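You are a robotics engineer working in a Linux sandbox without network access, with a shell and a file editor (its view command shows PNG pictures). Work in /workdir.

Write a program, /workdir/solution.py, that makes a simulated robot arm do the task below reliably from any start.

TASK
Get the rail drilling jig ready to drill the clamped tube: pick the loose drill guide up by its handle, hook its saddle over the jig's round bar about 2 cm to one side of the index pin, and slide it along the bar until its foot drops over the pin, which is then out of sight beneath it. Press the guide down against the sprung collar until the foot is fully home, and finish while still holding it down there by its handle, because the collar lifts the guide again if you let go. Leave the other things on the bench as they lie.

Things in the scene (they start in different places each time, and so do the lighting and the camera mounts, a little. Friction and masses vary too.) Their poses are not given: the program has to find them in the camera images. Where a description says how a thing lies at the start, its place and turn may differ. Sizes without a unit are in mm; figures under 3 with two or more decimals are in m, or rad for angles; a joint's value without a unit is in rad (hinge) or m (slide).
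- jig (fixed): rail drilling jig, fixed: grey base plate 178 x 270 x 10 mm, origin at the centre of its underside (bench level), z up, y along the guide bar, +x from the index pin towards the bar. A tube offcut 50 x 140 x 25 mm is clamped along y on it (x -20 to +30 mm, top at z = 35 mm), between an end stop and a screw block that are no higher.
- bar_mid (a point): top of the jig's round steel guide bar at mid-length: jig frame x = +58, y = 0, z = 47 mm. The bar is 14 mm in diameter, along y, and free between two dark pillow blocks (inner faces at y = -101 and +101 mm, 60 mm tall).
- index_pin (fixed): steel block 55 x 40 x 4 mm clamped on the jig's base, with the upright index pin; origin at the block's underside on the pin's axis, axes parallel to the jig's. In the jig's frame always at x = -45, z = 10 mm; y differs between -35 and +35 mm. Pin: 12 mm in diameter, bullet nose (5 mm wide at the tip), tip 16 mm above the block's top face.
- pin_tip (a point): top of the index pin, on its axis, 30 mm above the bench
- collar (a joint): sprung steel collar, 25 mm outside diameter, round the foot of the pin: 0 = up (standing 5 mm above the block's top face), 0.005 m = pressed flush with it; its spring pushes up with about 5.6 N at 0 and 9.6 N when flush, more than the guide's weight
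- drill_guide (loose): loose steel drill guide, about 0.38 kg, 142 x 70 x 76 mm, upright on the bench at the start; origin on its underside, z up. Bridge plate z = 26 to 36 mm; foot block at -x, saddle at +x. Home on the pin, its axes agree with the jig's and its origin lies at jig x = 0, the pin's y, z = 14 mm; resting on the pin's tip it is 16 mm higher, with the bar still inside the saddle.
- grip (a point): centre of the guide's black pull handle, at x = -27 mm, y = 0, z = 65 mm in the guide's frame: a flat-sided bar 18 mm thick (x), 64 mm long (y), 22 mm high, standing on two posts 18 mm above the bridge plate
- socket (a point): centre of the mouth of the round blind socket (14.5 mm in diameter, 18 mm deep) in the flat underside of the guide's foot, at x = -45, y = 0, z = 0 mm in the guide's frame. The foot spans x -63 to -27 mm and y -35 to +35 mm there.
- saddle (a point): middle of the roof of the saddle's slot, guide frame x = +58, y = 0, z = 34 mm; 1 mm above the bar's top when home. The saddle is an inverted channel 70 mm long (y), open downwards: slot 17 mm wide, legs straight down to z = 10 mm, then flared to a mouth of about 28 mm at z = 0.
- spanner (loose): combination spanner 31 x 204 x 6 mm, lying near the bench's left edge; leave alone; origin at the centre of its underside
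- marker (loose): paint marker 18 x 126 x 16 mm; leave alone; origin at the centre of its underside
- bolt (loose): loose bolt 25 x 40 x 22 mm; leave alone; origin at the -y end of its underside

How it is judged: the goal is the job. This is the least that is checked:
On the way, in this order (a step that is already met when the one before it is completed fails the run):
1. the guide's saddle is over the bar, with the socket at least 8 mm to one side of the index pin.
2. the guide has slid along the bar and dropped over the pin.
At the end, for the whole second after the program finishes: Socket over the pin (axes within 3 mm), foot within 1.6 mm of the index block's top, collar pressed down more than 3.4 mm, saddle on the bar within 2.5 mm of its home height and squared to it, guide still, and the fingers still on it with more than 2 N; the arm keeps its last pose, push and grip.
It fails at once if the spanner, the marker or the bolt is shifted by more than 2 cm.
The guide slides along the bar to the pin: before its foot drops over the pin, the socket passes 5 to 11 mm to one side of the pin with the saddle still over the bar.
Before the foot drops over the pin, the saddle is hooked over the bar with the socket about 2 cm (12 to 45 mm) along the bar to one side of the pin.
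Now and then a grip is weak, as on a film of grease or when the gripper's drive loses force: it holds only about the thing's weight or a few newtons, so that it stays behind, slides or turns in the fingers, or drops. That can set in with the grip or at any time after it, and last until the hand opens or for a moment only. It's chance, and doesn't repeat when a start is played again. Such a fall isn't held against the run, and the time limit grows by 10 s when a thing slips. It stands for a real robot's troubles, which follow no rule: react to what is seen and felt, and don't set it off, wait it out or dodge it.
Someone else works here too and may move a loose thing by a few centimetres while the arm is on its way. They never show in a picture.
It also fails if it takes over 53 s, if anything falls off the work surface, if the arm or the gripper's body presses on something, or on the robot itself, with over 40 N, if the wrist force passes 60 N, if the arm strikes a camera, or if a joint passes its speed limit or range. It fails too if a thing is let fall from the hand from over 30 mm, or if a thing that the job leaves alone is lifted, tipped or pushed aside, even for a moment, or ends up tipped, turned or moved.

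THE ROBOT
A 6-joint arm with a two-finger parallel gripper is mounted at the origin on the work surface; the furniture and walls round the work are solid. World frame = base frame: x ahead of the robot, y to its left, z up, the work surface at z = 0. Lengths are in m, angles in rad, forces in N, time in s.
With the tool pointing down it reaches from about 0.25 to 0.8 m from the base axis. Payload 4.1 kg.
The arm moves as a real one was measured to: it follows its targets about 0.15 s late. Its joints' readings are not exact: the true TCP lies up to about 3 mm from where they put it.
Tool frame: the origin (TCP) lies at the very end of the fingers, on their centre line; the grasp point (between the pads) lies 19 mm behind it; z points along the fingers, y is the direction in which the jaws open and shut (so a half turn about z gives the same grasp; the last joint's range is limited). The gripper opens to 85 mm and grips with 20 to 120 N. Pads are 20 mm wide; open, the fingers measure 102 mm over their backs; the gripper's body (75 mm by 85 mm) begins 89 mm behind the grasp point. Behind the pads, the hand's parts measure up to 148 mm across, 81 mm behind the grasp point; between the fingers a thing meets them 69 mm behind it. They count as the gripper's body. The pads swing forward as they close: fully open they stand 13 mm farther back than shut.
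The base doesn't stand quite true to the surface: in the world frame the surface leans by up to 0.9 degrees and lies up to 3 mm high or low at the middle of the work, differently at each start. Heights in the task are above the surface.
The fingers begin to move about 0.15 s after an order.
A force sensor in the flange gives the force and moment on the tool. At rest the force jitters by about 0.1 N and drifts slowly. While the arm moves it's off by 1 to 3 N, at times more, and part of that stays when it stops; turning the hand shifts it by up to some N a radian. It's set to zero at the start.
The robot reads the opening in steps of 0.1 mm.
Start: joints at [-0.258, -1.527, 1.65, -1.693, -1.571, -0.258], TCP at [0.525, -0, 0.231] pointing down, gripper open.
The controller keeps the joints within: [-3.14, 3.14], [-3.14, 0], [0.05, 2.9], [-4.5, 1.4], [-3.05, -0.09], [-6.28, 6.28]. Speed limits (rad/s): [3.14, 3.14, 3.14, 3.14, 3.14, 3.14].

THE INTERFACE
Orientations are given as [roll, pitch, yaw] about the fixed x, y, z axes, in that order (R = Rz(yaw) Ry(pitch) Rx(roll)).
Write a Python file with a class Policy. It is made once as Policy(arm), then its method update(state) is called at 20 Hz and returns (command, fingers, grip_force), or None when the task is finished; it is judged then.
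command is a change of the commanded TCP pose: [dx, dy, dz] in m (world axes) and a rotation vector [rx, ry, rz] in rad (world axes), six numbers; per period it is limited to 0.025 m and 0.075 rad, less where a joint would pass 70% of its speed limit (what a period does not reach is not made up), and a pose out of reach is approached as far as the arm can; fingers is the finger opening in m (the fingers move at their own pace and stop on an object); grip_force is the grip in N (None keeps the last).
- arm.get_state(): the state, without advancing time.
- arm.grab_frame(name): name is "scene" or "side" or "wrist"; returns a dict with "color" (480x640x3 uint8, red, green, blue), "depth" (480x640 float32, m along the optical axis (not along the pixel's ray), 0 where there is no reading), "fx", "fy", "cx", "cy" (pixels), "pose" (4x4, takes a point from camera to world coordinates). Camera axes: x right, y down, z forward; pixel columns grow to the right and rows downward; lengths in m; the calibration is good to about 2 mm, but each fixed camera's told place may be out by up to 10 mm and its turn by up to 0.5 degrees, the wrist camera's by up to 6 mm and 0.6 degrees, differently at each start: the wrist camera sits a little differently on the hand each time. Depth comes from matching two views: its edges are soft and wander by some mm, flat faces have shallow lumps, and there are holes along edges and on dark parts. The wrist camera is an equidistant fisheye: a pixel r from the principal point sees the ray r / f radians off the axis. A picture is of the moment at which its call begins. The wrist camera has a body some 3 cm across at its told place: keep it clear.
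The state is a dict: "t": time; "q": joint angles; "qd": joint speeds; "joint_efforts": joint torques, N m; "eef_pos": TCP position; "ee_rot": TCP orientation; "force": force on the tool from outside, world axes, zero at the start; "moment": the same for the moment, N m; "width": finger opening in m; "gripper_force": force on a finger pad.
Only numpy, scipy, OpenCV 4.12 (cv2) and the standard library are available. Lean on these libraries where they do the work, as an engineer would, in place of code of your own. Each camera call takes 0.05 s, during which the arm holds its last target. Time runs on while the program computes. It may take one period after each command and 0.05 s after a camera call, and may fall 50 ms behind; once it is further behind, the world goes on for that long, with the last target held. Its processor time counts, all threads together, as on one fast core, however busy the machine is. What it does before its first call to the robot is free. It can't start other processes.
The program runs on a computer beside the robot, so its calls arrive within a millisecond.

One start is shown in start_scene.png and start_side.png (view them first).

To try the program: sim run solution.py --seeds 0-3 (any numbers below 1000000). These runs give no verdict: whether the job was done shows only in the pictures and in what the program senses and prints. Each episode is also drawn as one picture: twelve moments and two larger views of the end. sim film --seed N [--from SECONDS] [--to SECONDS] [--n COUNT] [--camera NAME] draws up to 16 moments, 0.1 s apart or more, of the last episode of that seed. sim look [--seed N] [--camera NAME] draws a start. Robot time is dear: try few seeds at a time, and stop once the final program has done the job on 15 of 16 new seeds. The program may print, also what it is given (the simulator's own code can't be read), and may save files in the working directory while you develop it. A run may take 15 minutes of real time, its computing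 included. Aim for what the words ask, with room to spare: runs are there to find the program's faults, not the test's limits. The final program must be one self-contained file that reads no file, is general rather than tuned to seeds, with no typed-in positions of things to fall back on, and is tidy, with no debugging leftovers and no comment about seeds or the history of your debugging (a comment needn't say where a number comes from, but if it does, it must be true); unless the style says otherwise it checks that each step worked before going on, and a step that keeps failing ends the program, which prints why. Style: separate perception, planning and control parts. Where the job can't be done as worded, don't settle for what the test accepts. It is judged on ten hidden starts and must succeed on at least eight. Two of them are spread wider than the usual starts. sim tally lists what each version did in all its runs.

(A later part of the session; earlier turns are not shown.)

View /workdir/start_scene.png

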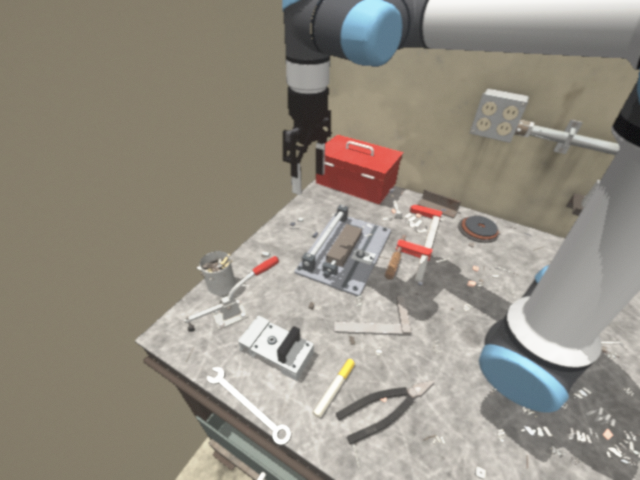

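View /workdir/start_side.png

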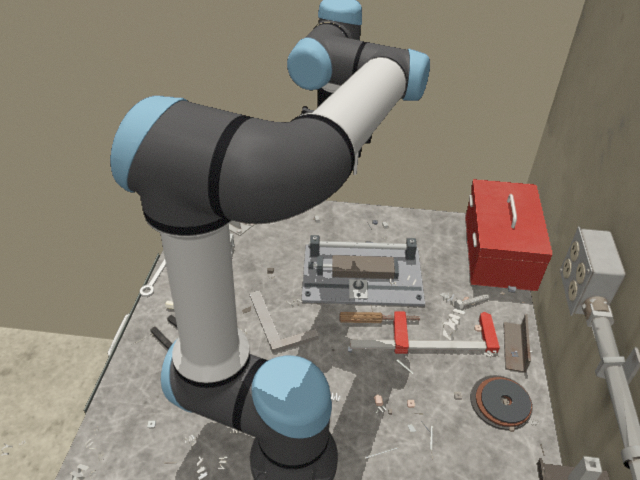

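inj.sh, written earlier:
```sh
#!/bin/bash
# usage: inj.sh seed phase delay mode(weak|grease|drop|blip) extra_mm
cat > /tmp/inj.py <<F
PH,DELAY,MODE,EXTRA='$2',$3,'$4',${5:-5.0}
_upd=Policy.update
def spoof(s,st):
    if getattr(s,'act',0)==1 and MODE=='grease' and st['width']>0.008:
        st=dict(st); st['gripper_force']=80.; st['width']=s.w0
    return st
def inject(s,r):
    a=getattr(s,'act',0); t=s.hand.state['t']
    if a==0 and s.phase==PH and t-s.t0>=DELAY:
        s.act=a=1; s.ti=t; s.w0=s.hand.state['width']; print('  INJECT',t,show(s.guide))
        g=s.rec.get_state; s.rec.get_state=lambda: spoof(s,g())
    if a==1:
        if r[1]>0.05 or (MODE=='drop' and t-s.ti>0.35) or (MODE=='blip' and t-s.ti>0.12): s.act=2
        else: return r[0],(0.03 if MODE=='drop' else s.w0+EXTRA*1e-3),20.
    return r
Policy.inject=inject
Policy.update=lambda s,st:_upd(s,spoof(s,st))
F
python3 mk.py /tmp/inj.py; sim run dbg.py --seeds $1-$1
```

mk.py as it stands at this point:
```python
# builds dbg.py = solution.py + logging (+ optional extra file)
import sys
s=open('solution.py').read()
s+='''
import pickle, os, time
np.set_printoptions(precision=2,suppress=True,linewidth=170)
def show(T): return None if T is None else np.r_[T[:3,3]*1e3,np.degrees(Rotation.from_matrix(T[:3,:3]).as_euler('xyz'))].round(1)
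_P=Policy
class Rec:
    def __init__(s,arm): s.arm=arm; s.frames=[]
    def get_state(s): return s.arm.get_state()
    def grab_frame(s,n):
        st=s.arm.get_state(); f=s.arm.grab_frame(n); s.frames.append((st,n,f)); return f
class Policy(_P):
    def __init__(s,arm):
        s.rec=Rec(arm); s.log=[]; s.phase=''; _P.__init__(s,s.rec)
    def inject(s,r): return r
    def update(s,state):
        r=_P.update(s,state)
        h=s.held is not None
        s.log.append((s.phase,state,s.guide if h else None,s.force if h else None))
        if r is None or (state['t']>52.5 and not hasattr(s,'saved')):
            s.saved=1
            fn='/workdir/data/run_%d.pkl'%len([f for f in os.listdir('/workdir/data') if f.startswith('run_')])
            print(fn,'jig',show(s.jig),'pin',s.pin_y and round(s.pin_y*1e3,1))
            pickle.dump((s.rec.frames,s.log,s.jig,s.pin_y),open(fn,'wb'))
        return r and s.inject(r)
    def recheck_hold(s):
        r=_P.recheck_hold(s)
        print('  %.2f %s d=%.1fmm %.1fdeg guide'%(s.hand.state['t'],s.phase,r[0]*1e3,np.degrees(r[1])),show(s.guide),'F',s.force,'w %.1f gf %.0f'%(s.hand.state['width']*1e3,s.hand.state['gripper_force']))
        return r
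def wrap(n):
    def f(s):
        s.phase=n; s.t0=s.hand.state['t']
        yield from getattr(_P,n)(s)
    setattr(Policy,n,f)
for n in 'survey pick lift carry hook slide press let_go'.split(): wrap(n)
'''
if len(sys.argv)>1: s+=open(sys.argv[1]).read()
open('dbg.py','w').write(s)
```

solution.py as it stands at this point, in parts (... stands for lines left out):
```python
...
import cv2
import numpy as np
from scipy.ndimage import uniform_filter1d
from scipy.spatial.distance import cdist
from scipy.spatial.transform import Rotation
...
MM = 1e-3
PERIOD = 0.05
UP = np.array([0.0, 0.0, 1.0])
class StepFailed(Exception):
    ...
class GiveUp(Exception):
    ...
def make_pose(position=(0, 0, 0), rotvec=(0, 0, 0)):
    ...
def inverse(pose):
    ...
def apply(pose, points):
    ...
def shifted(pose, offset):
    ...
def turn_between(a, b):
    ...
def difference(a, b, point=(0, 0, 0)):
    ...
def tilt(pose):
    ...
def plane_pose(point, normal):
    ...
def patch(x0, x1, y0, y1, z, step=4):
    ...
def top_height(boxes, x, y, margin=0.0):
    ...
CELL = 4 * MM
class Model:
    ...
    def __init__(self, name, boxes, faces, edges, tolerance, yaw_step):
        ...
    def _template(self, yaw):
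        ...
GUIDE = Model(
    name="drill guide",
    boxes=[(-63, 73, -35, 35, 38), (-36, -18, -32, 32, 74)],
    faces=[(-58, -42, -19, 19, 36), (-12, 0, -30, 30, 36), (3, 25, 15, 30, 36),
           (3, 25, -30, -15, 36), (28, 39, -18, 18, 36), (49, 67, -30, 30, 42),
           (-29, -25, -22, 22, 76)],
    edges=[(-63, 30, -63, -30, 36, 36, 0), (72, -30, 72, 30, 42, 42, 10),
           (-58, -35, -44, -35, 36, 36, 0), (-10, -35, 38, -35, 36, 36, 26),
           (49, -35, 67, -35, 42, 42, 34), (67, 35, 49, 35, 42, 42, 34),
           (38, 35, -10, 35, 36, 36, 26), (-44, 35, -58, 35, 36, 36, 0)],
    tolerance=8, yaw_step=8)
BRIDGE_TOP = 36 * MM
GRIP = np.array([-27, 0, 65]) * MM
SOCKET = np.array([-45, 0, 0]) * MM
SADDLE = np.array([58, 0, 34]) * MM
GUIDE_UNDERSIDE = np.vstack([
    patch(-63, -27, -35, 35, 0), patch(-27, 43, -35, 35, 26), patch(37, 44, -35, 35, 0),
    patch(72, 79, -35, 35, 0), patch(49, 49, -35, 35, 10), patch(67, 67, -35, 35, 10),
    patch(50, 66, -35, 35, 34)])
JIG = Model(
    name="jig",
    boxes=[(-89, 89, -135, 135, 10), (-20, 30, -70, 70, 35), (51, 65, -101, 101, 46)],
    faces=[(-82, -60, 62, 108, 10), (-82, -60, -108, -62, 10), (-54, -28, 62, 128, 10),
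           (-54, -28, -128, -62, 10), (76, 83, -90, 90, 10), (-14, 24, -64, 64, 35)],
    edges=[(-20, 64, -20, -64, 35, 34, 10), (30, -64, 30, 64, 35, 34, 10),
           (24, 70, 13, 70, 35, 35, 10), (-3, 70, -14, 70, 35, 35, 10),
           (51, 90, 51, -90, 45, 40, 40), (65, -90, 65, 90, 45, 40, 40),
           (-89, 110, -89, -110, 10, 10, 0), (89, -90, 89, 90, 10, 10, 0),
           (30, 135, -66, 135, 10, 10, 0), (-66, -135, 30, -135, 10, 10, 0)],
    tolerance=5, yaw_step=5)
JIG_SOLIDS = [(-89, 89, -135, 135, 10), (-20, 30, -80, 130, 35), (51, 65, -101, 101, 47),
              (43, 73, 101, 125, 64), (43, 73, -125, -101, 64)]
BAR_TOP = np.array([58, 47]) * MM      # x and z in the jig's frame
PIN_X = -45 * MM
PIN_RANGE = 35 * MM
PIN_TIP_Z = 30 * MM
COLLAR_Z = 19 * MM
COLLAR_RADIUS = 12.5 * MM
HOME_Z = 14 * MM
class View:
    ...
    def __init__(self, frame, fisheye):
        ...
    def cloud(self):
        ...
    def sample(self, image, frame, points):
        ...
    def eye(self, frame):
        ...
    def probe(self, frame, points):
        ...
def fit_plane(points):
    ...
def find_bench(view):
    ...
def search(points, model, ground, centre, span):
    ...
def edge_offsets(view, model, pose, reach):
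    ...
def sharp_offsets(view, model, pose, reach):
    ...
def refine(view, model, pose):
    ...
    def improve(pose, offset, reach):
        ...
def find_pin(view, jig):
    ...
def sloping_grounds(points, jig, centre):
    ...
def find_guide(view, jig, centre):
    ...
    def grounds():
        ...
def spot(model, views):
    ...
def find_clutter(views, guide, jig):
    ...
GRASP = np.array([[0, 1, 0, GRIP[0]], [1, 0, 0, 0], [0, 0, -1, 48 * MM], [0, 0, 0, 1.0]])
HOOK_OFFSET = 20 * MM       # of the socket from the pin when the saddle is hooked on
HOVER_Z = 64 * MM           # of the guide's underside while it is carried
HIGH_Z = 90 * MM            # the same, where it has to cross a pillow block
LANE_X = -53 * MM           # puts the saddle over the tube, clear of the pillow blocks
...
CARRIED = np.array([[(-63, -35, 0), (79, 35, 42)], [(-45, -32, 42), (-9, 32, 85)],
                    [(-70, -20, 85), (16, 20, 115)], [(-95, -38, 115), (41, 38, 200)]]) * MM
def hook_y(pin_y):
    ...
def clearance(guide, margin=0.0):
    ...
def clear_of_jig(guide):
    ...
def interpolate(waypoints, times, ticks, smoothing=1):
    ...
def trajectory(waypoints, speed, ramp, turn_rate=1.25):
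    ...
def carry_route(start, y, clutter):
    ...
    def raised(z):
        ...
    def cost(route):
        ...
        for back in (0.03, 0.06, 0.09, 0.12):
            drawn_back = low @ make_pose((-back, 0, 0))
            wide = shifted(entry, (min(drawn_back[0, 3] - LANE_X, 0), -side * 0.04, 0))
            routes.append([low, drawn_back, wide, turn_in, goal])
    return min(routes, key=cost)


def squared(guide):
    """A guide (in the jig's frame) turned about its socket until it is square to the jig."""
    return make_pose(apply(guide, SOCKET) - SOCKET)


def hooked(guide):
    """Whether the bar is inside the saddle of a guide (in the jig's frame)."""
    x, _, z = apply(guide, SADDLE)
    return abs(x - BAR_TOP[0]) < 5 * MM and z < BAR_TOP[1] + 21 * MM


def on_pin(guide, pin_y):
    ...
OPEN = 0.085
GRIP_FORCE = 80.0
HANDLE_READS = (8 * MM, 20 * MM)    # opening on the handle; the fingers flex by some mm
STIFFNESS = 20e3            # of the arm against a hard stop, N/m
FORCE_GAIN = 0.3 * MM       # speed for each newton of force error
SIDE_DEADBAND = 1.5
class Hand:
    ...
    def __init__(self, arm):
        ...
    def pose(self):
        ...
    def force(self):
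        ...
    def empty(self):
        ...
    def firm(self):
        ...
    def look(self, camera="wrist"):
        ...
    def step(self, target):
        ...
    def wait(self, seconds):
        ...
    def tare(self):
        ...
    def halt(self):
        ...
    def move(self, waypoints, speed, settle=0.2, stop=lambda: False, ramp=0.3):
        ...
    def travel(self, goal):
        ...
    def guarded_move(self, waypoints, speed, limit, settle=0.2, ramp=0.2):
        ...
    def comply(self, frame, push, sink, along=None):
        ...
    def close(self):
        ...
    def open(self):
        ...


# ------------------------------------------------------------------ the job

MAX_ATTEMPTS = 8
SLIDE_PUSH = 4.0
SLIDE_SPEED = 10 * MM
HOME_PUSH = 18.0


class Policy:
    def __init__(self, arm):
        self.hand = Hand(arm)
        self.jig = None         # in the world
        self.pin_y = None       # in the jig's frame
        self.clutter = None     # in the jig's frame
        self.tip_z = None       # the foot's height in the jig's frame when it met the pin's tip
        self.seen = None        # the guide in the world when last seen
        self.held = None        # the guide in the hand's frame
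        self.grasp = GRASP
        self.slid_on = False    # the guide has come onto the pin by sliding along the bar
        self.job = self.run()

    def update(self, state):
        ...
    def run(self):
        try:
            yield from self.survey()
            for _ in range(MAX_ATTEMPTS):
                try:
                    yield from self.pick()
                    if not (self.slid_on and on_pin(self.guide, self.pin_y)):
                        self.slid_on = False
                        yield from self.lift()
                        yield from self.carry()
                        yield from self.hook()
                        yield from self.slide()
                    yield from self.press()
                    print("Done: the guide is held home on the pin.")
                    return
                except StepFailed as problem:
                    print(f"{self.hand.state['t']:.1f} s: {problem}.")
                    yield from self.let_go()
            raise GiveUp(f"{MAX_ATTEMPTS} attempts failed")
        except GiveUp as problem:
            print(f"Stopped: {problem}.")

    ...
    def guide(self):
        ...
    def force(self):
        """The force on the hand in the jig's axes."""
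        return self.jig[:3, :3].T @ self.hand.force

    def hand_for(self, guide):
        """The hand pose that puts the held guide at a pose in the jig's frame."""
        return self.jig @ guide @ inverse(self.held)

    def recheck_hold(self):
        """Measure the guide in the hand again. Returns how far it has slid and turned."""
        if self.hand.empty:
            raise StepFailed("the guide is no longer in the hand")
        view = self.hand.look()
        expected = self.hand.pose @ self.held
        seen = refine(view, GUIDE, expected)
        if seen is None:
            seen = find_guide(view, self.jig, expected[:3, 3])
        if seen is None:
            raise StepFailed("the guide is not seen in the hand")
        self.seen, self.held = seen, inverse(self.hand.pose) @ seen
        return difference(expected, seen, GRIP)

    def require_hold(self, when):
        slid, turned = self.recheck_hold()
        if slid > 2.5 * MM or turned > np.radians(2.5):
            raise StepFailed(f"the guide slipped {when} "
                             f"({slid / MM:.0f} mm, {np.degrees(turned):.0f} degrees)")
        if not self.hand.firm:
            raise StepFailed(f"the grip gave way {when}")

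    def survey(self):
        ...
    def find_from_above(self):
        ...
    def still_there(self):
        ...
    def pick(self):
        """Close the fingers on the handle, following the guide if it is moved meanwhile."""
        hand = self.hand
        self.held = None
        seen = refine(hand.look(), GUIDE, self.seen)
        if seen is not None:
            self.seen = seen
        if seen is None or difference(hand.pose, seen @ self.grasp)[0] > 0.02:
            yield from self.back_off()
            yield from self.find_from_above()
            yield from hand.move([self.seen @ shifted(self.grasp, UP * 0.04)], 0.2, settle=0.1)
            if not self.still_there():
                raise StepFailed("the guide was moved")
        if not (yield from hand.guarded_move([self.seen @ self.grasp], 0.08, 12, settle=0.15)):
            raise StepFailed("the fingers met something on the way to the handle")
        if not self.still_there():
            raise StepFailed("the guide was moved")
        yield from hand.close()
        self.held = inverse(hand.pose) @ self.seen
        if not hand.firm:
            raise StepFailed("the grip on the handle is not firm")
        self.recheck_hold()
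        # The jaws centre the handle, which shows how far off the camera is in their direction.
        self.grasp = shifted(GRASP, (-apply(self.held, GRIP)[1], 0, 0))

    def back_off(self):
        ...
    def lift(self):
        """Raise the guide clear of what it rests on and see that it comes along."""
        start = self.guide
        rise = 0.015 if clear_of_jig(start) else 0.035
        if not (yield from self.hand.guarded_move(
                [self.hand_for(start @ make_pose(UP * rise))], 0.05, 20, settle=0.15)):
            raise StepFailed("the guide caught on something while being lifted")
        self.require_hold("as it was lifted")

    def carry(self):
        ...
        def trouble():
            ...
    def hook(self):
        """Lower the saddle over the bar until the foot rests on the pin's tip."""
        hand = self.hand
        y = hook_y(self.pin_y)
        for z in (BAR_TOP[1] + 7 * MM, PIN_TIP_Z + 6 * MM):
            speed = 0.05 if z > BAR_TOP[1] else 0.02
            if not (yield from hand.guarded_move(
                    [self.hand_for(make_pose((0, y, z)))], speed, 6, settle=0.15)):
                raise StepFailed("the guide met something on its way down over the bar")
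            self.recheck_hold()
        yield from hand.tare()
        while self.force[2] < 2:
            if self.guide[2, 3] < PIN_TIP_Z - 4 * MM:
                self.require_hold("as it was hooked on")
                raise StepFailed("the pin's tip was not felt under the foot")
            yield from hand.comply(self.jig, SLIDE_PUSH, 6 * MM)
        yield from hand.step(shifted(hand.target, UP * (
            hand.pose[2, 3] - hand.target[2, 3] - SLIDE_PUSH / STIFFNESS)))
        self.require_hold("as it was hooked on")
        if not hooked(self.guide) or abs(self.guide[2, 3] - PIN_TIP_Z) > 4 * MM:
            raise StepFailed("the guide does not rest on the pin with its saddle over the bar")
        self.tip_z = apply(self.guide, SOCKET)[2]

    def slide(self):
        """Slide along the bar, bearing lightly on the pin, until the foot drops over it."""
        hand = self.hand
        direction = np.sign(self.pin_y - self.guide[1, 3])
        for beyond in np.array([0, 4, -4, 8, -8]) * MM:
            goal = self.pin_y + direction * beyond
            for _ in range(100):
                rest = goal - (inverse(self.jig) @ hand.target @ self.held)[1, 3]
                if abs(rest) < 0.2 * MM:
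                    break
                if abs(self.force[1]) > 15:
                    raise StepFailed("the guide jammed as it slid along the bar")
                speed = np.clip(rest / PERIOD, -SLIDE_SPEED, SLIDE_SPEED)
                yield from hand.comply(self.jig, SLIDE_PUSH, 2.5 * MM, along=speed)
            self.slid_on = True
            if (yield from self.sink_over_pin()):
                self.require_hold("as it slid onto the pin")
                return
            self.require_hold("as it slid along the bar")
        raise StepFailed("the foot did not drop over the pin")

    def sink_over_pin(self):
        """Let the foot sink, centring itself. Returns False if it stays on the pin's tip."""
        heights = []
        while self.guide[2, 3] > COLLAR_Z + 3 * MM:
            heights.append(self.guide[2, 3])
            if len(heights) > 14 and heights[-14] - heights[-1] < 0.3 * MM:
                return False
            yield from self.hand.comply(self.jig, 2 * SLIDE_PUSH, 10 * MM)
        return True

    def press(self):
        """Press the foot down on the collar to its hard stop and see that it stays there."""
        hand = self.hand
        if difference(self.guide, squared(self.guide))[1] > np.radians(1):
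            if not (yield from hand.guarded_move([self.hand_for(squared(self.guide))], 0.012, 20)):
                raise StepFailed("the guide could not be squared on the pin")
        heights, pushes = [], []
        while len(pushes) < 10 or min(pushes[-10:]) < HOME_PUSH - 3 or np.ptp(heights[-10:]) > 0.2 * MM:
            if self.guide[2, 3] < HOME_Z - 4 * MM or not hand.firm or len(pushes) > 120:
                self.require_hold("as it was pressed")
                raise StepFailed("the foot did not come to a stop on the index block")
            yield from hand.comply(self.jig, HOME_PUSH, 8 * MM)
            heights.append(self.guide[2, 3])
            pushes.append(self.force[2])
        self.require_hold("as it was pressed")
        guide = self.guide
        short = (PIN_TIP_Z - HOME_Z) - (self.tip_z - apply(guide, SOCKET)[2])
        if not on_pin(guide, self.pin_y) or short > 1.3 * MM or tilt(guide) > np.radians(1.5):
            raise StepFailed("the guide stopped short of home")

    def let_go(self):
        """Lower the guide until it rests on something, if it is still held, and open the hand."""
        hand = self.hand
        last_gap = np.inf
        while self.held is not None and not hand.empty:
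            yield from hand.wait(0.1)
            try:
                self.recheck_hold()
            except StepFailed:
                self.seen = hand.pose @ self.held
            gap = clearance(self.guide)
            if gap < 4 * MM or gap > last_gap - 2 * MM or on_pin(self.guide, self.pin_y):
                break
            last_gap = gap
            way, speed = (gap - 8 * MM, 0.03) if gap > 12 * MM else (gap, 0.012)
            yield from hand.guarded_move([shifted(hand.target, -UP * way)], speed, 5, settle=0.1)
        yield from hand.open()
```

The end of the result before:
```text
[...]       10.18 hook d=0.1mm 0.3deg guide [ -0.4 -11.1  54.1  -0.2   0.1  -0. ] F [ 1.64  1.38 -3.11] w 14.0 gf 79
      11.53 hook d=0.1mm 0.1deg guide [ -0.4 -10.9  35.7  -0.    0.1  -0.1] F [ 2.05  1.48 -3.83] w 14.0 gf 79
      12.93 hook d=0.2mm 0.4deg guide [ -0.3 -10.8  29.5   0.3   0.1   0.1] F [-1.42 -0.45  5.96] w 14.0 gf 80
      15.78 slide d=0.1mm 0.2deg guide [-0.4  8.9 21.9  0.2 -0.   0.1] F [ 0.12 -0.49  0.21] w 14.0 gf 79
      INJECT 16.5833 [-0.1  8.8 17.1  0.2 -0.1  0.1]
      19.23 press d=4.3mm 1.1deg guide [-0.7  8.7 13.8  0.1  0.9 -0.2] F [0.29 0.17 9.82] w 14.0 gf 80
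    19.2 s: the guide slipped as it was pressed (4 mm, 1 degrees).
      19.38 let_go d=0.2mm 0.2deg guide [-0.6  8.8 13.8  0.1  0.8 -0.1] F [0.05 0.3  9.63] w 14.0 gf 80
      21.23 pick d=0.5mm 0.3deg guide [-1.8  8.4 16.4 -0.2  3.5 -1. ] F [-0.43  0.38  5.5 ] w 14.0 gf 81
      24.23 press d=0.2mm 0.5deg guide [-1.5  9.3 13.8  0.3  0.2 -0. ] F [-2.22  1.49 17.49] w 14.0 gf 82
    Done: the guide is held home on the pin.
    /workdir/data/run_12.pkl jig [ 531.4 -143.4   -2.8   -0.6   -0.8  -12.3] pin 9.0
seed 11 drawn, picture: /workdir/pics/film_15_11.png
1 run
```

```bash
cd /workdir; python3 - <<'E'
s=open('solution.py').read()
def rep(a,b):
    global s
    assert s.count(a)==1,(s.count(a),a)
    s=s.replace(a,b)
def between(a,b,new):
    global s
    i=s.index(a);j=s.index(b,i) if b else len(s)
    s=s[:i]+new+s[j:]
between("def squared(","def hooked(","")
rep('''        self.grasp = GRASP
''','''        self.settled = None     # the same, before any slip that is being watched for
        self.checked_at = 0.0
        self.grasp = GRASP
''')
rep('''        """Measure the guide in the hand again. Returns how far it has slid and turned."""''','''        """Measure where the guide sits in the hand."""''')
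between("        return difference(expected, seen, GRIP)","        if slid > 2.5",'''        self.checked_at = self.hand.state["t"]

    def accept_hold(self):
        """Measure the hold and work on with it, as long as the fingers have enough handle."""
        self.recheck_hold()
        slid, turned = difference(self.held, inverse(self.grasp), GRIP)
        if slid > 12 * MM or turned > np.radians(20):
            raise StepFailed("the guide sits badly in the fingers")
        self.settled = self.held

    def require_hold(self, when, every=0.0):
        """See that the guide has not slipped, unless that was seen less than every s ago."""
        if self.hand.firm and self.hand.state["t"] - self.checked_at < every:
            return
        self.recheck_hold()
        slid, turned = difference(self.held, self.settled, GRIP)
''')
rep('''        self.recheck_hold()
        # The jaws''','''        self.accept_hold()
        # The jaws''')
rep('''carried")
        self.recheck_hold()''','''carried")
        self.accept_hold()''')
rep('''over the bar")
            self.recheck_hold()''','''over the bar")
            self.accept_hold()''')
rep('''        for z in (BAR_TOP[1] + 7 * MM, PIN_TIP_Z + 6 * MM):
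            speed = 0.05 if z > BAR_TOP[1] else 0.02
''','''        for z, speed in ((BAR_TOP[1] + 7 * MM, 0.05), (PIN_TIP_Z + 6 * MM, 0.02)):
''')
rep("rise = 0.015 if","rise = 0.02 if")
rep('''                speed = np.clip(rest''','''                self.require_hold("as it slid along the bar", every=WATCH_PERIOD)
                speed = np.clip(rest''')
rep('''                self.require_hold("as it slid onto the pin")
                return
            self.require_hold("as it slid along the bar")
''','''                return
''')
rep('''            heights.append(self.guide[2, 3])
            if len(heights) > 14 and heights[-14] - heights[-1] < 0.3 * MM:
                return False
''','''            heights.append(self.hand.pose[2, 3])
            if len(heights) > 14 and heights[-14] - heights[-1] < 0.3 * MM:
                return False
            self.require_hold("as it sank over the pin", every=WATCH_PERIOD)
''')
between("        if difference(self.guide, squared","    def let_go",'''        square = make_pose((0, self.pin_y, apply(self.guide, SOCKET)[2]))
        if difference(self.guide, square)[1] > np.radians(1.2):
            if not (yield from hand.guarded_move([self.hand_for(square)], 0.012, 20)):
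                raise StepFailed("the guide could not be squared on the pin")
        heights, pushes = [], []
        while len(pushes) < 10 or min(pushes[-10:]) < HOME_PUSH - 3 or np.ptp(heights[-10:]) > 0.2 * MM:
            self.require_hold("as it was pressed", every=WATCH_PERIOD)
            if self.guide[2, 3] < HOME_Z - 4 * MM or len(pushes) > 120:
                raise StepFailed("the foot did not come to a stop on the index block")
            yield from hand.comply(self.jig, HOME_PUSH, 8 * MM)
            heights.append(hand.pose[2, 3])
            pushes.append(self.force[2])
        self.require_hold("as it was pressed")
        guide = self.guide
        drop = self.tip_z - apply(guide, SOCKET)[2]
        if (not on_pin(guide, self.pin_y) or drop < PIN_TIP_Z - HOME_Z - 1.3 * MM
                or tilt(guide) > np.radians(1.5)):
            raise StepFailed("the guide stopped short of home")
        print(f"Done: the foot is {drop / MM:.1f} mm below the pin's tip, "
              f"{np.degrees(difference(guide, square)[1]):.1f} degrees off square, "
              f"and held down with {pushes[-1]:.0f} N.")

''')
rep('''                    print("Done: the guide is held home on the pin.")
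''','')
rep("HOME_PUSH = 18.0\n","HOME_PUSH = 18.0\nWATCH_PERIOD = 0.6          # between looks at the hold while the guide is in contact\n")
open('solution.py','w').write(s)
s=open('mk.py').read()
between("    def recheck_hold","def wrap",'''    def recheck_hold(s):
        _P.recheck_hold(s); r=difference(s.held,s.held if s.settled is None else s.settled,GRIP)
        print('  %.2f %s d=%.1fmm %.1fdeg guide'%(s.hand.state['t'],s.phase,r[0]*1e3,np.degrees(r[1])),show(s.guide),'F',s.force,'w %.1f gf %.0f'%(s.hand.state['width']*1e3,s.hand.state['gripper_force']))
''')
open('mk.py','w').write(s)
E
sed -n '/^# -* the job/,$p' solution.py; ./inj.sh 17 slide 0.3 weak 4.4;  ./inj.sh 18 carry 0.7 weak 4.7
```

```text
# ------------------------------------------------------------------ the job

MAX_ATTEMPTS = 8
SLIDE_PUSH = 4.0
SLIDE_SPEED = 10 * MM
HOME_PUSH = 18.0
WATCH_PERIOD = 0.6          # between looks at the hold while the guide is in contact


class Policy:
    def __init__(self, arm):
        self.hand = Hand(arm)
        self.jig = None         # in the world
        self.pin_y = None       # in the jig's frame
        self.clutter = None     # in the jig's frame
        self.tip_z = None       # the foot's height in the jig's frame when it met the pin's tip
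        self.seen = None        # the guide in the world when last seen
        self.held = None        # the guide in the hand's frame
        self.settled = None     # the same, before any slip that is being watched for
        self.checked_at = 0.0
        self.grasp = GRASP
        self.slid_on = False    # the guide has come onto the pin by sliding along the bar
        self.job = self.run()

    def update(self, state):
        self.hand.state = state
        return next(self.job, None)

    def run(self):
        try:
            yield from self.survey()
            for _ in range(MAX_ATTEMPTS):
                try:
                    yield from self.pick()
                    if not (self.slid_on and on_pin(self.guide, self.pin_y)):
                        self.slid_on = False
                        yield from self.lift()
                        yield from self.carry()
                        yield from self.hook()
                        yield from self.slide()
                    yield from self.press()
                    return
                except StepFailed as problem:
                    print(f"{self.hand.state['t']:.1f} s: {problem}.")
                    yield from self.let_go()
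            raise GiveUp(f"{MAX_ATTEMPTS} attempts failed")
        except GiveUp as problem:
            print(f"Stopped: {problem}.")

    @property
    def guide(self):
        """The held guide in the jig's frame."""
        return inverse(self.jig) @ self.hand.pose @ self.held

    @property
    def force(self):
        """The force on the hand in the jig's axes."""
        return self.jig[:3, :3].T @ self.hand.force

    def hand_for(self, guide):
        """The hand pose that puts the held guide at a pose in the jig's frame."""
        return self.jig @ guide @ inverse(self.held)

    def recheck_hold(self):
        """Measure where the guide sits in the hand."""
        if self.hand.empty:
            raise StepFailed("the guide is no longer in the hand")
        view = self.hand.look()
        expected = self.hand.pose @ self.held
        seen = refine(view, GUIDE, expected)
        if seen is None:
            seen = find_guide(view, self.jig, expected[:3, 3])
        if seen is None:
            raise StepFailed("the guide is not seen in the hand")
        self.seen, self.held = seen, inverse(self.hand.pose) @ seen
        self.checked_at = self.hand.state["t"]

    def accept_hold(self):
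        """Measure the hold and work on with it, as long as the fingers have enough handle."""
        self.recheck_hold()
        slid, turned = difference(self.held, inverse(self.grasp), GRIP)
        if slid > 12 * MM or turned > np.radians(20):
            raise StepFailed("the guide sits badly in the fingers")
        self.settled = self.held

    def require_hold(self, when, every=0.0):
        """See that the guide has not slipped, unless that was seen less than every s ago."""
        if self.hand.firm and self.hand.state["t"] - self.checked_at < every:
            return
        self.recheck_hold()
        slid, turned = difference(self.held, self.settled, GRIP)
        if slid > 2.5 * MM or turned > np.radians(2.5):
            raise StepFailed(f"the guide slipped {when} "
                             f"({slid / MM:.0f} mm, {np.degrees(turned):.0f} degrees)")
        if not self.hand.firm:
            raise StepFailed(f"the grip gave way {when}")

    def survey(self):
        """Find the jig and the guide roughly, then the jig and its pin from close above."""
        scene, wrist, side = (self.hand.look(camera) for camera in ("scene", "wrist", "side"))
        self.seen = spot(GUIDE, [scene, wrist, side])
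        rough = spot(JIG, [wrist, side, scene])
        for y in (-0.015, -0.045, 0.02):
            yield from self.hand.travel(rough @ shifted(GRASP, (0, y, HOVER_Z + 0.01)))
            view = self.hand.look()
            self.jig = refine(view, JIG, rough)
            if self.jig is None:
                rough, _ = search(view.cloud(), JIG, find_bench(view), rough[:3, 3], 0.06)
                self.jig = refine(view, JIG, rough)
            if self.jig is not None:
                self.pin_y = find_pin(view, self.jig)
                if self.pin_y is not None:
                    self.clutter = find_clutter([scene, wrist], self.seen, self.jig)
                    return
        raise GiveUp("the jig and its pin could not be measured")

    def find_from_above(self):
        """Hover over where the guide was last seen and measure it; look around if it is gone."""
        for offset in ((0, -0.02, 0.11), (0, -0.04, 0.17), None, (0.05, 0.02, 0.17)):
            if offset is None:
                self.seen = spot(GUIDE, [self.hand.look("scene"), self.hand.look("side")])
                offset = (0, -0.02, 0.12)
            heading = np.arctan2(self.seen[1, 0], self.seen[0, 0])
            level = make_pose(self.seen[:3, 3] * (1, 1, 0), UP * heading)
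            yield from self.hand.travel(level @ shifted(GRASP, offset))
            seen = find_guide(self.hand.look(), self.jig, self.seen[:3, 3])
            if seen is not None:
                self.seen = seen
                return
        raise GiveUp("the guide is not found, or it lies with its handle out of reach")

    def still_there(self):
        """Look at the guide again on the way down to it."""
        seen = refine(self.hand.look(), GUIDE, self.seen)
        if seen is None:
            return False
        moved, turned = difference(self.seen, seen, GRIP)
        self.seen = seen
        return moved < 5 * MM and turned < np.radians(4)

    def pick(self):
        """Close the fingers on the handle, following the guide if it is moved meanwhile."""
        hand = self.hand
        self.held = None
        seen = refine(hand.look(), GUIDE, self.seen)
        if seen is not None:
            self.seen = seen
        if seen is None or difference(hand.pose, seen @ self.grasp)[0] > 0.02:
            yield from self.back_off()
            yield from self.find_from_above()
            yield from hand.move([self.seen @ shifted(self.grasp, UP * 0.04)], 0.2, settle=0.1)
            if not self.still_there():
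                raise StepFailed("the guide was moved")
        if not (yield from hand.guarded_move([self.seen @ self.grasp], 0.08, 12, settle=0.15)):
            raise StepFailed("the fingers met something on the way to the handle")
        if not self.still_there():
            raise StepFailed("the guide was moved")
        yield from hand.close()
        self.held = inverse(hand.pose) @ self.seen
        if not hand.firm:
            raise StepFailed("the grip on the handle is not firm")
        self.accept_hold()
        # The jaws centre the handle, which shows how far off the camera is in their direction.
        self.grasp = shifted(GRASP, (-apply(self.held, GRIP)[1], 0, 0))

    def back_off(self):
        """Draw the open fingers back from the guide if they are near it."""
        hand = self.hand
        if difference(hand.pose, self.seen @ GRASP)[0] < 0.09:
            yield from hand.move([hand.target @ make_pose(-0.045 * UP)], 0.2, settle=0)

    def lift(self):
        """Raise the guide clear of what it rests on and see that it comes along."""
        start = self.guide
        rise = 0.02 if clear_of_jig(start) else 0.035
        if not (yield from self.hand.guarded_move(
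                [self.hand_for(start @ make_pose(UP * rise))], 0.05, 20, settle=0.15)):
            raise StepFailed("the guide caught on something while being lifted")
        self.require_hold("as it was lifted")

    def carry(self):
        """Bring the guide square above the bar, to one side of the pin."""
        hand = self.hand

        def trouble():
            return hand.empty or (not hand.firm and clear_of_jig(self.guide))

        y = hook_y(self.pin_y)
        route = [self.hand_for(pose) for pose in carry_route(self.guide, y, self.clutter)]
        if not (yield from hand.move(route, 0.2, stop=trouble, ramp=0.4)):
            self.seen = hand.pose @ self.held
            raise StepFailed("the grip gave way while the guide was carried")
        self.accept_hold()

    def hook(self):
        """Lower the saddle over the bar until the foot rests on the pin's tip."""
        hand = self.hand
        y = hook_y(self.pin_y)
        for z, speed in ((BAR_TOP[1] + 7 * MM, 0.05), (PIN_TIP_Z + 6 * MM, 0.02)):
            if not (yield from hand.guarded_move(
                    [self.hand_for(make_pose((0, y, z)))], speed, 6, settle=0.15)):
                raise StepFailed("the guide met something on its way down over the bar")
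            self.accept_hold()
        yield from hand.tare()
        while self.force[2] < 2:
            if self.guide[2, 3] < PIN_TIP_Z - 4 * MM:
                self.require_hold("as it was hooked on")
                raise StepFailed("the pin's tip was not felt under the foot")
            yield from hand.comply(self.jig, SLIDE_PUSH, 6 * MM)
        yield from hand.step(shifted(hand.target, UP * (
            hand.pose[2, 3] - hand.target[2, 3] - SLIDE_PUSH / STIFFNESS)))
        self.require_hold("as it was hooked on")
        if not hooked(self.guide) or abs(self.guide[2, 3] - PIN_TIP_Z) > 4 * MM:
            raise StepFailed("the guide does not rest on the pin with its saddle over the bar")
        self.tip_z = apply(self.guide, SOCKET)[2]

    def slide(self):
        """Slide along the bar, bearing lightly on the pin, until the foot drops over it."""
        hand = self.hand
        direction = np.sign(self.pin_y - self.guide[1, 3])
        for beyond in np.array([0, 4, -4, 8, -8]) * MM:
            goal = self.pin_y + direction * beyond
            for _ in range(100):
                rest = goal - (inverse(self.jig) @ hand.target @ self.held)[1, 3]
                if abs(rest) < 0.2 * MM:
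                    break
                if abs(self.force[1]) > 15:
                    raise StepFailed("the guide jammed as it slid along the bar")
                self.require_hold("as it slid along the bar", every=WATCH_PERIOD)
                speed = np.clip(rest / PERIOD, -SLIDE_SPEED, SLIDE_SPEED)
                yield from hand.comply(self.jig, SLIDE_PUSH, 2.5 * MM, along=speed)
            self.slid_on = True
            if (yield from self.sink_over_pin()):
                return
        raise StepFailed("the foot did not drop over the pin")

    def sink_over_pin(self):
        """Let the foot sink, centring itself. Returns False if it stays on the pin's tip."""
        heights = []
        while self.guide[2, 3] > COLLAR_Z + 3 * MM:
            heights.append(self.hand.pose[2, 3])
            if len(heights) > 14 and heights[-14] - heights[-1] < 0.3 * MM:
                return False
            self.require_hold("as it sank over the pin", every=WATCH_PERIOD)
            yield from self.hand.comply(self.jig, 2 * SLIDE_PUSH, 10 * MM)
        return True

    def press(self):
        """Press the foot down on the collar to its hard stop and see that it stays there."""
        hand = self.hand
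        square = make_pose((0, self.pin_y, apply(self.guide, SOCKET)[2]))
        if difference(self.guide, square)[1] > np.radians(1.2):
            if not (yield from hand.guarded_move([self.hand_for(square)], 0.012, 20)):
                raise StepFailed("the guide could not be squared on the pin")
        heights, pushes = [], []
        while len(pushes) < 10 or min(pushes[-10:]) < HOME_PUSH - 3 or np.ptp(heights[-10:]) > 0.2 * MM:
            self.require_hold("as it was pressed", every=WATCH_PERIOD)
            if self.guide[2, 3] < HOME_Z - 4 * MM or len(pushes) > 120:
                raise StepFailed("the foot did not come to a stop on the index block")
            yield from hand.comply(self.jig, HOME_PUSH, 8 * MM)
            heights.append(hand.pose[2, 3])
            pushes.append(self.force[2])
        self.require_hold("as it was pressed")
        guide = self.guide
        drop = self.tip_z - apply(guide, SOCKET)[2]
        if (not on_pin(guide, self.pin_y) or drop < PIN_TIP_Z - HOME_Z - 1.3 * MM
                or tilt(guide) > np.radians(1.5)):
            raise StepFailed("the guide stopped short of home")
        print(f"Done: the foot is {drop / MM:.1f} mm below the pin's tip, "
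              f"{np.degrees(difference(guide, square)[1]):.1f} degrees off square, "
              f"and held down with {pushes[-1]:.0f} N.")

    def let_go(self):
        """Lower the guide until it rests on something, if it is still held, and open the hand."""
        hand = self.hand
        last_gap = np.inf
        while self.held is not None and not hand.empty:
            yield from hand.wait(0.1)
            try:
                self.recheck_hold()
            except StepFailed:
                self.seen = hand.pose @ self.held
            gap = clearance(self.guide)
            if gap < 4 * MM or gap > last_gap - 2 * MM or on_pin(self.guide, self.pin_y):
                break
            last_gap = gap
            way, speed = (gap - 8 * MM, 0.03) if gap > 12 * MM else (gap, 0.012)
            yield from hand.guarded_move([shifted(hand.target, -UP * way)], speed, 5, settle=0.1)
        yield from hand.open()
seed 17: stopped at 34.04 s: the program stopped with an error, or used up its computing time (34.04 s, 1.09 s of it while the program computed)
  peaks (forces smoothed over 0.04 s; joint_speed as a share of its limit): {'wrist_N': 14.27, 'joint_speed': 0.44}
  printed:
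    Traceback (most recent call last):
      File "/workdir/dbg.py", line 968, in <lambda>
        Policy.update=lambda s,st:_upd(s,spoof(s,st))
                                  ~~~~^^^^^^^^^^^^^^^
      File "/workdir/dbg.py", line 941, in update
        pickle.dump((s.rec.frames,s.log,s.jig,s.pin_y),open(fn,'wb'))
        ~~~~~~~~~~~^^^^^^^^^^^^^^^^^^^^^^^^^^^^^^^^^^^^^^^^^^^^^^^^^^
    OSError: [Errno 27] File too large
      7.14 pick d=0.0mm 0.0deg guide [-44.7 329.7   2.5  -0.2   0.  -26.6] F [-2.45 -1.37  6.68] w 13.4 gf 82
      7.99 lift d=0.5mm 0.2deg guide [-44.4 329.6  21.8  -0.    0.  -26.5] F [-1.79 -1.43 -3.88] w 13.4 gf 81
      11.19 carry d=2.3mm 0.4deg guide [ -1.6 -14.   61.3   0.1   0.   -0.3] F [-1.79 -2.28 -3.99] w 13.1 gf 81
      11.79 hook d=0.2mm 0.2deg guide [ -0.4 -14.4  53.9  -0.1   0.2  -0. ] F [-1.67 -2.55 -3.18] w 13.1 gf 81
      13.14 hook d=0.2mm 0.2deg guide [ -0.5 -14.2  35.7   0.2   0.   -0.1] F [-1.74 -2.47 -3.43] w 13.1 gf 81
      14.44 hook d=0.1mm 0.2deg guide [ -0.3 -14.5  30.2   0.1   0.1  -0.1] F [-0.62  1.37  7.05] w 13.1 gf 81
      INJECT 14.7917 [ -0.2 -16.1  30.3   0.1   0.1  -0.1]
      14.99 slide d=0.4mm 0.0deg guide [ -0.2 -17.8  30.6   0.2  -0.   -0.1] F [-0.29  0.3  -0.37] w 17.3 gf 13
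    15.0 s: the grip gave way as it slid along the bar.
      15.14 let_go d=0.5mm 0.1deg guide [ -0.3 -19.   30.5   0.1   0.   -0.1] F [0.23 0.83 0.29] w 17.6 gf 8
      15.54 let_go d=0.6mm 0.6deg guide [ -0.3 -19.7  29.9  -0.1   0.4  -0.2] F [-0.24  1.7   7.16] w 17.6 gf 9
      17.39 pick d=2.3mm 0.3deg guide [ -3.9 -21.5  23.6  -0.1   9.4   1.4] F [0.76 0.47 7.77] w 13.4 gf 82
    18.5 s: the guide is no longer in the hand.
      22.94 pick d=0.4mm 0.2deg guide [ -3.7 -22.   23.6  -0.2   9.6   1.5] F [0.58 0.79 7.81] w 13.4 gf 82
      24.09 lift d=0.2mm 0.2deg guide [  2.1 -21.5  57.3   0.1   9.6   1.5] F [-0.19  0.15 -0.09] w 13.4 gf 81
      24.99 carry d=0.3mm 0.3deg guide [ -0.3 -14.5  63.8   0.1   0.2  -0. ] F [ 0.34 -0.06 -0.38] w 13.4 gf 81
      25.59 hook d=0.3mm 0.1deg guide [ -0.2 -14.3  54.1   0.1   0.2   0. ] F [0.05 0.46 0.05] w 13.4 gf 81
      26.94 hook d=0.2mm 0.0deg guide [ -0.5 -14.3  35.8   0.    0.1   0. ] F [0.55 0.25 0.45] w 13.4 gf 81
      28.24 hook d=0.2mm 0.2deg guide [ -0.4 -14.6  30.1  -0.2   0.1  -0.1] F [-0.83  1.43  6.09] w 13.4 gf 82
      28.89 slide d=0.1mm 0.1deg guide [ -0.3 -19.   30.2  -0.    0.1  -0.1] F [-0.32  1.65  4.17] w 13.4 gf 82
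      29.49 slide d=0.1mm 0.1deg guide [ -0.4 -24.5  30.2  -0.1   0.1   0. ] F [-0.19  1.71  4.24] w 13.4 gf 82
      30.14 slide d=0.0mm 0.1deg guide [ -0.6 -30.5  29.7  -0.1   0.2   0. ] F [-0.42  0.46 -0.17] w 13.4 gf 81
      30.74 slide d=0.1mm 0.1deg guide [ -0.5 -34.3  27.1  -0.1   0.1   0. ] F [-0.64  0.5  -0.21] w 13.4 gf 81
      31.39 press d=0.1mm 0.1deg guide [ -0.6 -34.2  21.1   0.    0.1   0.1] F [-0.47  0.64 -0.07] w 13.4 gf 81
      31.99 press d=0.1mm 0.2deg guide [ -0.4 -34.3  17.6  -0.1   0.2   0. ] F [-1.53  0.87  6.34] w 13.4 gf 82
      32.59 press d=0.1mm 0.2deg guide [ -0.5 -34.3  15.9   0.    0.2   0. ] F [-1.48  1.03  7.83] w 13.4 gf 82
      33.24 press d=0.2mm 0.3deg guide [ -0.4 -34.6  14.2  -0.3   0.2  -0.1] F [-1.57  1.4   8.88] w 13.4 gf 82
      33.84 press d=0.2mm 0.2deg guide [ -0.2 -34.6  14.   -0.1   0.1  -0. ] F [-2.74  1.87 17.35] w 13.4 gf 83
      33.99 press d=0.1mm 0.3deg guide [ -0.2 -34.6  14.1  -0.1   0.2  -0.1] F [-2.63  1.61 17.45] w 13.4 gf 83
    Done: the foot is 15.9 mm below the pin's tip, 0.2 degrees off square, and held down with 17 N.
    /workdir/data/run_13.pkl jig [ 579.  -100.4    3.9    0.3   -0.5    3.9] pin -34.5
seed 17 drawn, picture: /workdir/pics/film_16_17.png
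1 run
seed 18: ran (28.46 s, 0.81 s of it while the program computed)
  peaks (forces smoothed over 0.04 s; joint_speed as a share of its limit): {'wrist_N': 13.77, 'joint_speed': 0.54}; upsets: ['drill_guide was moved 35 mm at 3.5 s']
  printed:
      6.79 pick d=0.0mm 0.0deg guide [-41.3 277.2   1.2  -0.1   0.  -52.9] F [-0.54 -1.93  6.14] w 13.1 gf 82
      7.64 lift d=1.2mm 1.0deg guide [-40.8 276.9  20.3  -0.    0.1 -54. ] F [-0.21 -1.53 -4.79] w 13.1 gf 81
      INJECT 8.3917 [-65.  303.5  43.9  -0.1   0.1 -52.1]
    8.6 s: the grip gave way while the guide was carried.
      8.74 let_go d=1.7mm 2.6deg guide [-75.8 281.5  47.1  -2.7   0.4 -40.2] F [-0.56 -3.06 -4.19] w 17.8 gf 3
      10.44 let_go d=1.4mm 2.7deg guide [-75.1 284.5   9.2  -2.8   0.5 -38.7] F [-0.18 -2.16 -3.88] w 17.8 gf 3
      11.49 let_go d=1.4mm 2.5deg guide [-74.6 284.4   2.6  -2.6   0.2 -38.8] F [-0.41 -2.41 -2.15] w 17.8 gf 3
      13.29 pick d=1.2mm 0.2deg guide [-72.7 284.8   0.9   0.1   0.  -38.7] F [-1.21 -2.18  6.37] w 13.2 gf 82
      14.14 lift d=0.2mm 0.1deg guide [-73.  284.6  20.2   0.1  -0.  -38.6] F [ 0.05 -2.6  -4.47] w 13.2 gf 81
      17.84 carry d=0.3mm 0.3deg guide [-1.2 -4.5 63.5 -0.   0.2 -0.4] F [ 1.16 -3.21 -4.49] w 13.2 gf 81
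      18.49 hook d=0.5mm 0.1deg guide [-0.8 -4.5 53.8 -0.1  0.  -0. ] F [ 1.29 -3.47 -3.57] w 13.2 gf 81
      19.79 hook d=1.0mm 0.1deg guide [-1.3 -4.3 35.7  0.  -0.   0. ] F [ 1.22 -3.36 -3.89] w 13.2 gf 81
      21.14 hook d=0.2mm 0.2deg guide [-1.2 -4.3 29.6  0.1  0.2  0. ] F [-0.32  0.75  5.33] w 13.2 gf 81
      21.74 slide d=0.2mm 0.3deg guide [-1.  -8.2 29.6  0.3  0.1  0. ] F [0.33 1.07 4.02] w 13.2 gf 81
      22.39 slide d=0.2mm 0.3deg guide [ -1.  -14.2  29.6   0.2   0.1  -0. ] F [0.06 1.43 3.58] w 13.2 gf 81
      22.99 slide d=0.4mm 0.4deg guide [ -1.1 -19.8  29.4   0.3   0.1   0.2] F [0.05 0.51 0.11] w 13.2 gf 81
      23.64 slide d=0.3mm 0.1deg guide [ -1.1 -24.4  26.7   0.1   0.    0.1] F [-0.19  0.24  0.  ] w 13.2 gf 81
      24.24 press d=0.3mm 0.3deg guide [ -1.1 -24.3  21.1   0.2  -0.    0.3] F [ 0.06  0.04 -0.11] w 13.2 gf 81
      24.89 press d=0.2mm 0.2deg guide [ -0.9 -24.3  17.4   0.1   0.1   0.2] F [-0.55  0.35  6.62] w 13.2 gf 81
      25.49 press d=0.2mm 0.4deg guide [ -1.  -24.4  15.6   0.    0.2   0.3] F [-0.9   1.1   7.96] w 13.2 gf 81
      26.14 press d=0.2mm 0.4deg guide [ -0.9 -24.3  13.9   0.2   0.1   0.3] F [-1.61  0.82  9.46] w 13.2 gf 81
      26.74 press d=0.2mm 0.5deg guide [ -0.7 -24.4  13.5   0.1   0.2   0.3] F [-2.83  1.76 17.4 ] w 13.2 gf 82
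      27.04 press d=0.3mm 0.5deg guide [ -0.8 -24.4  13.5   0.2   0.2   0.3] F [-2.81  1.66 17.62] w 13.2 gf 82
    Done: the foot is 16.1 mm below the pin's tip, 0.4 degrees off square, and held down with 18 N.
    /workdir/data/run_14.pkl jig [602.2 -47.4   8.8  -0.2  -0.6   2.9] pin -24.5
seed 18 drawn, picture: /workdir/pics/film_17_18.png
1 run
```

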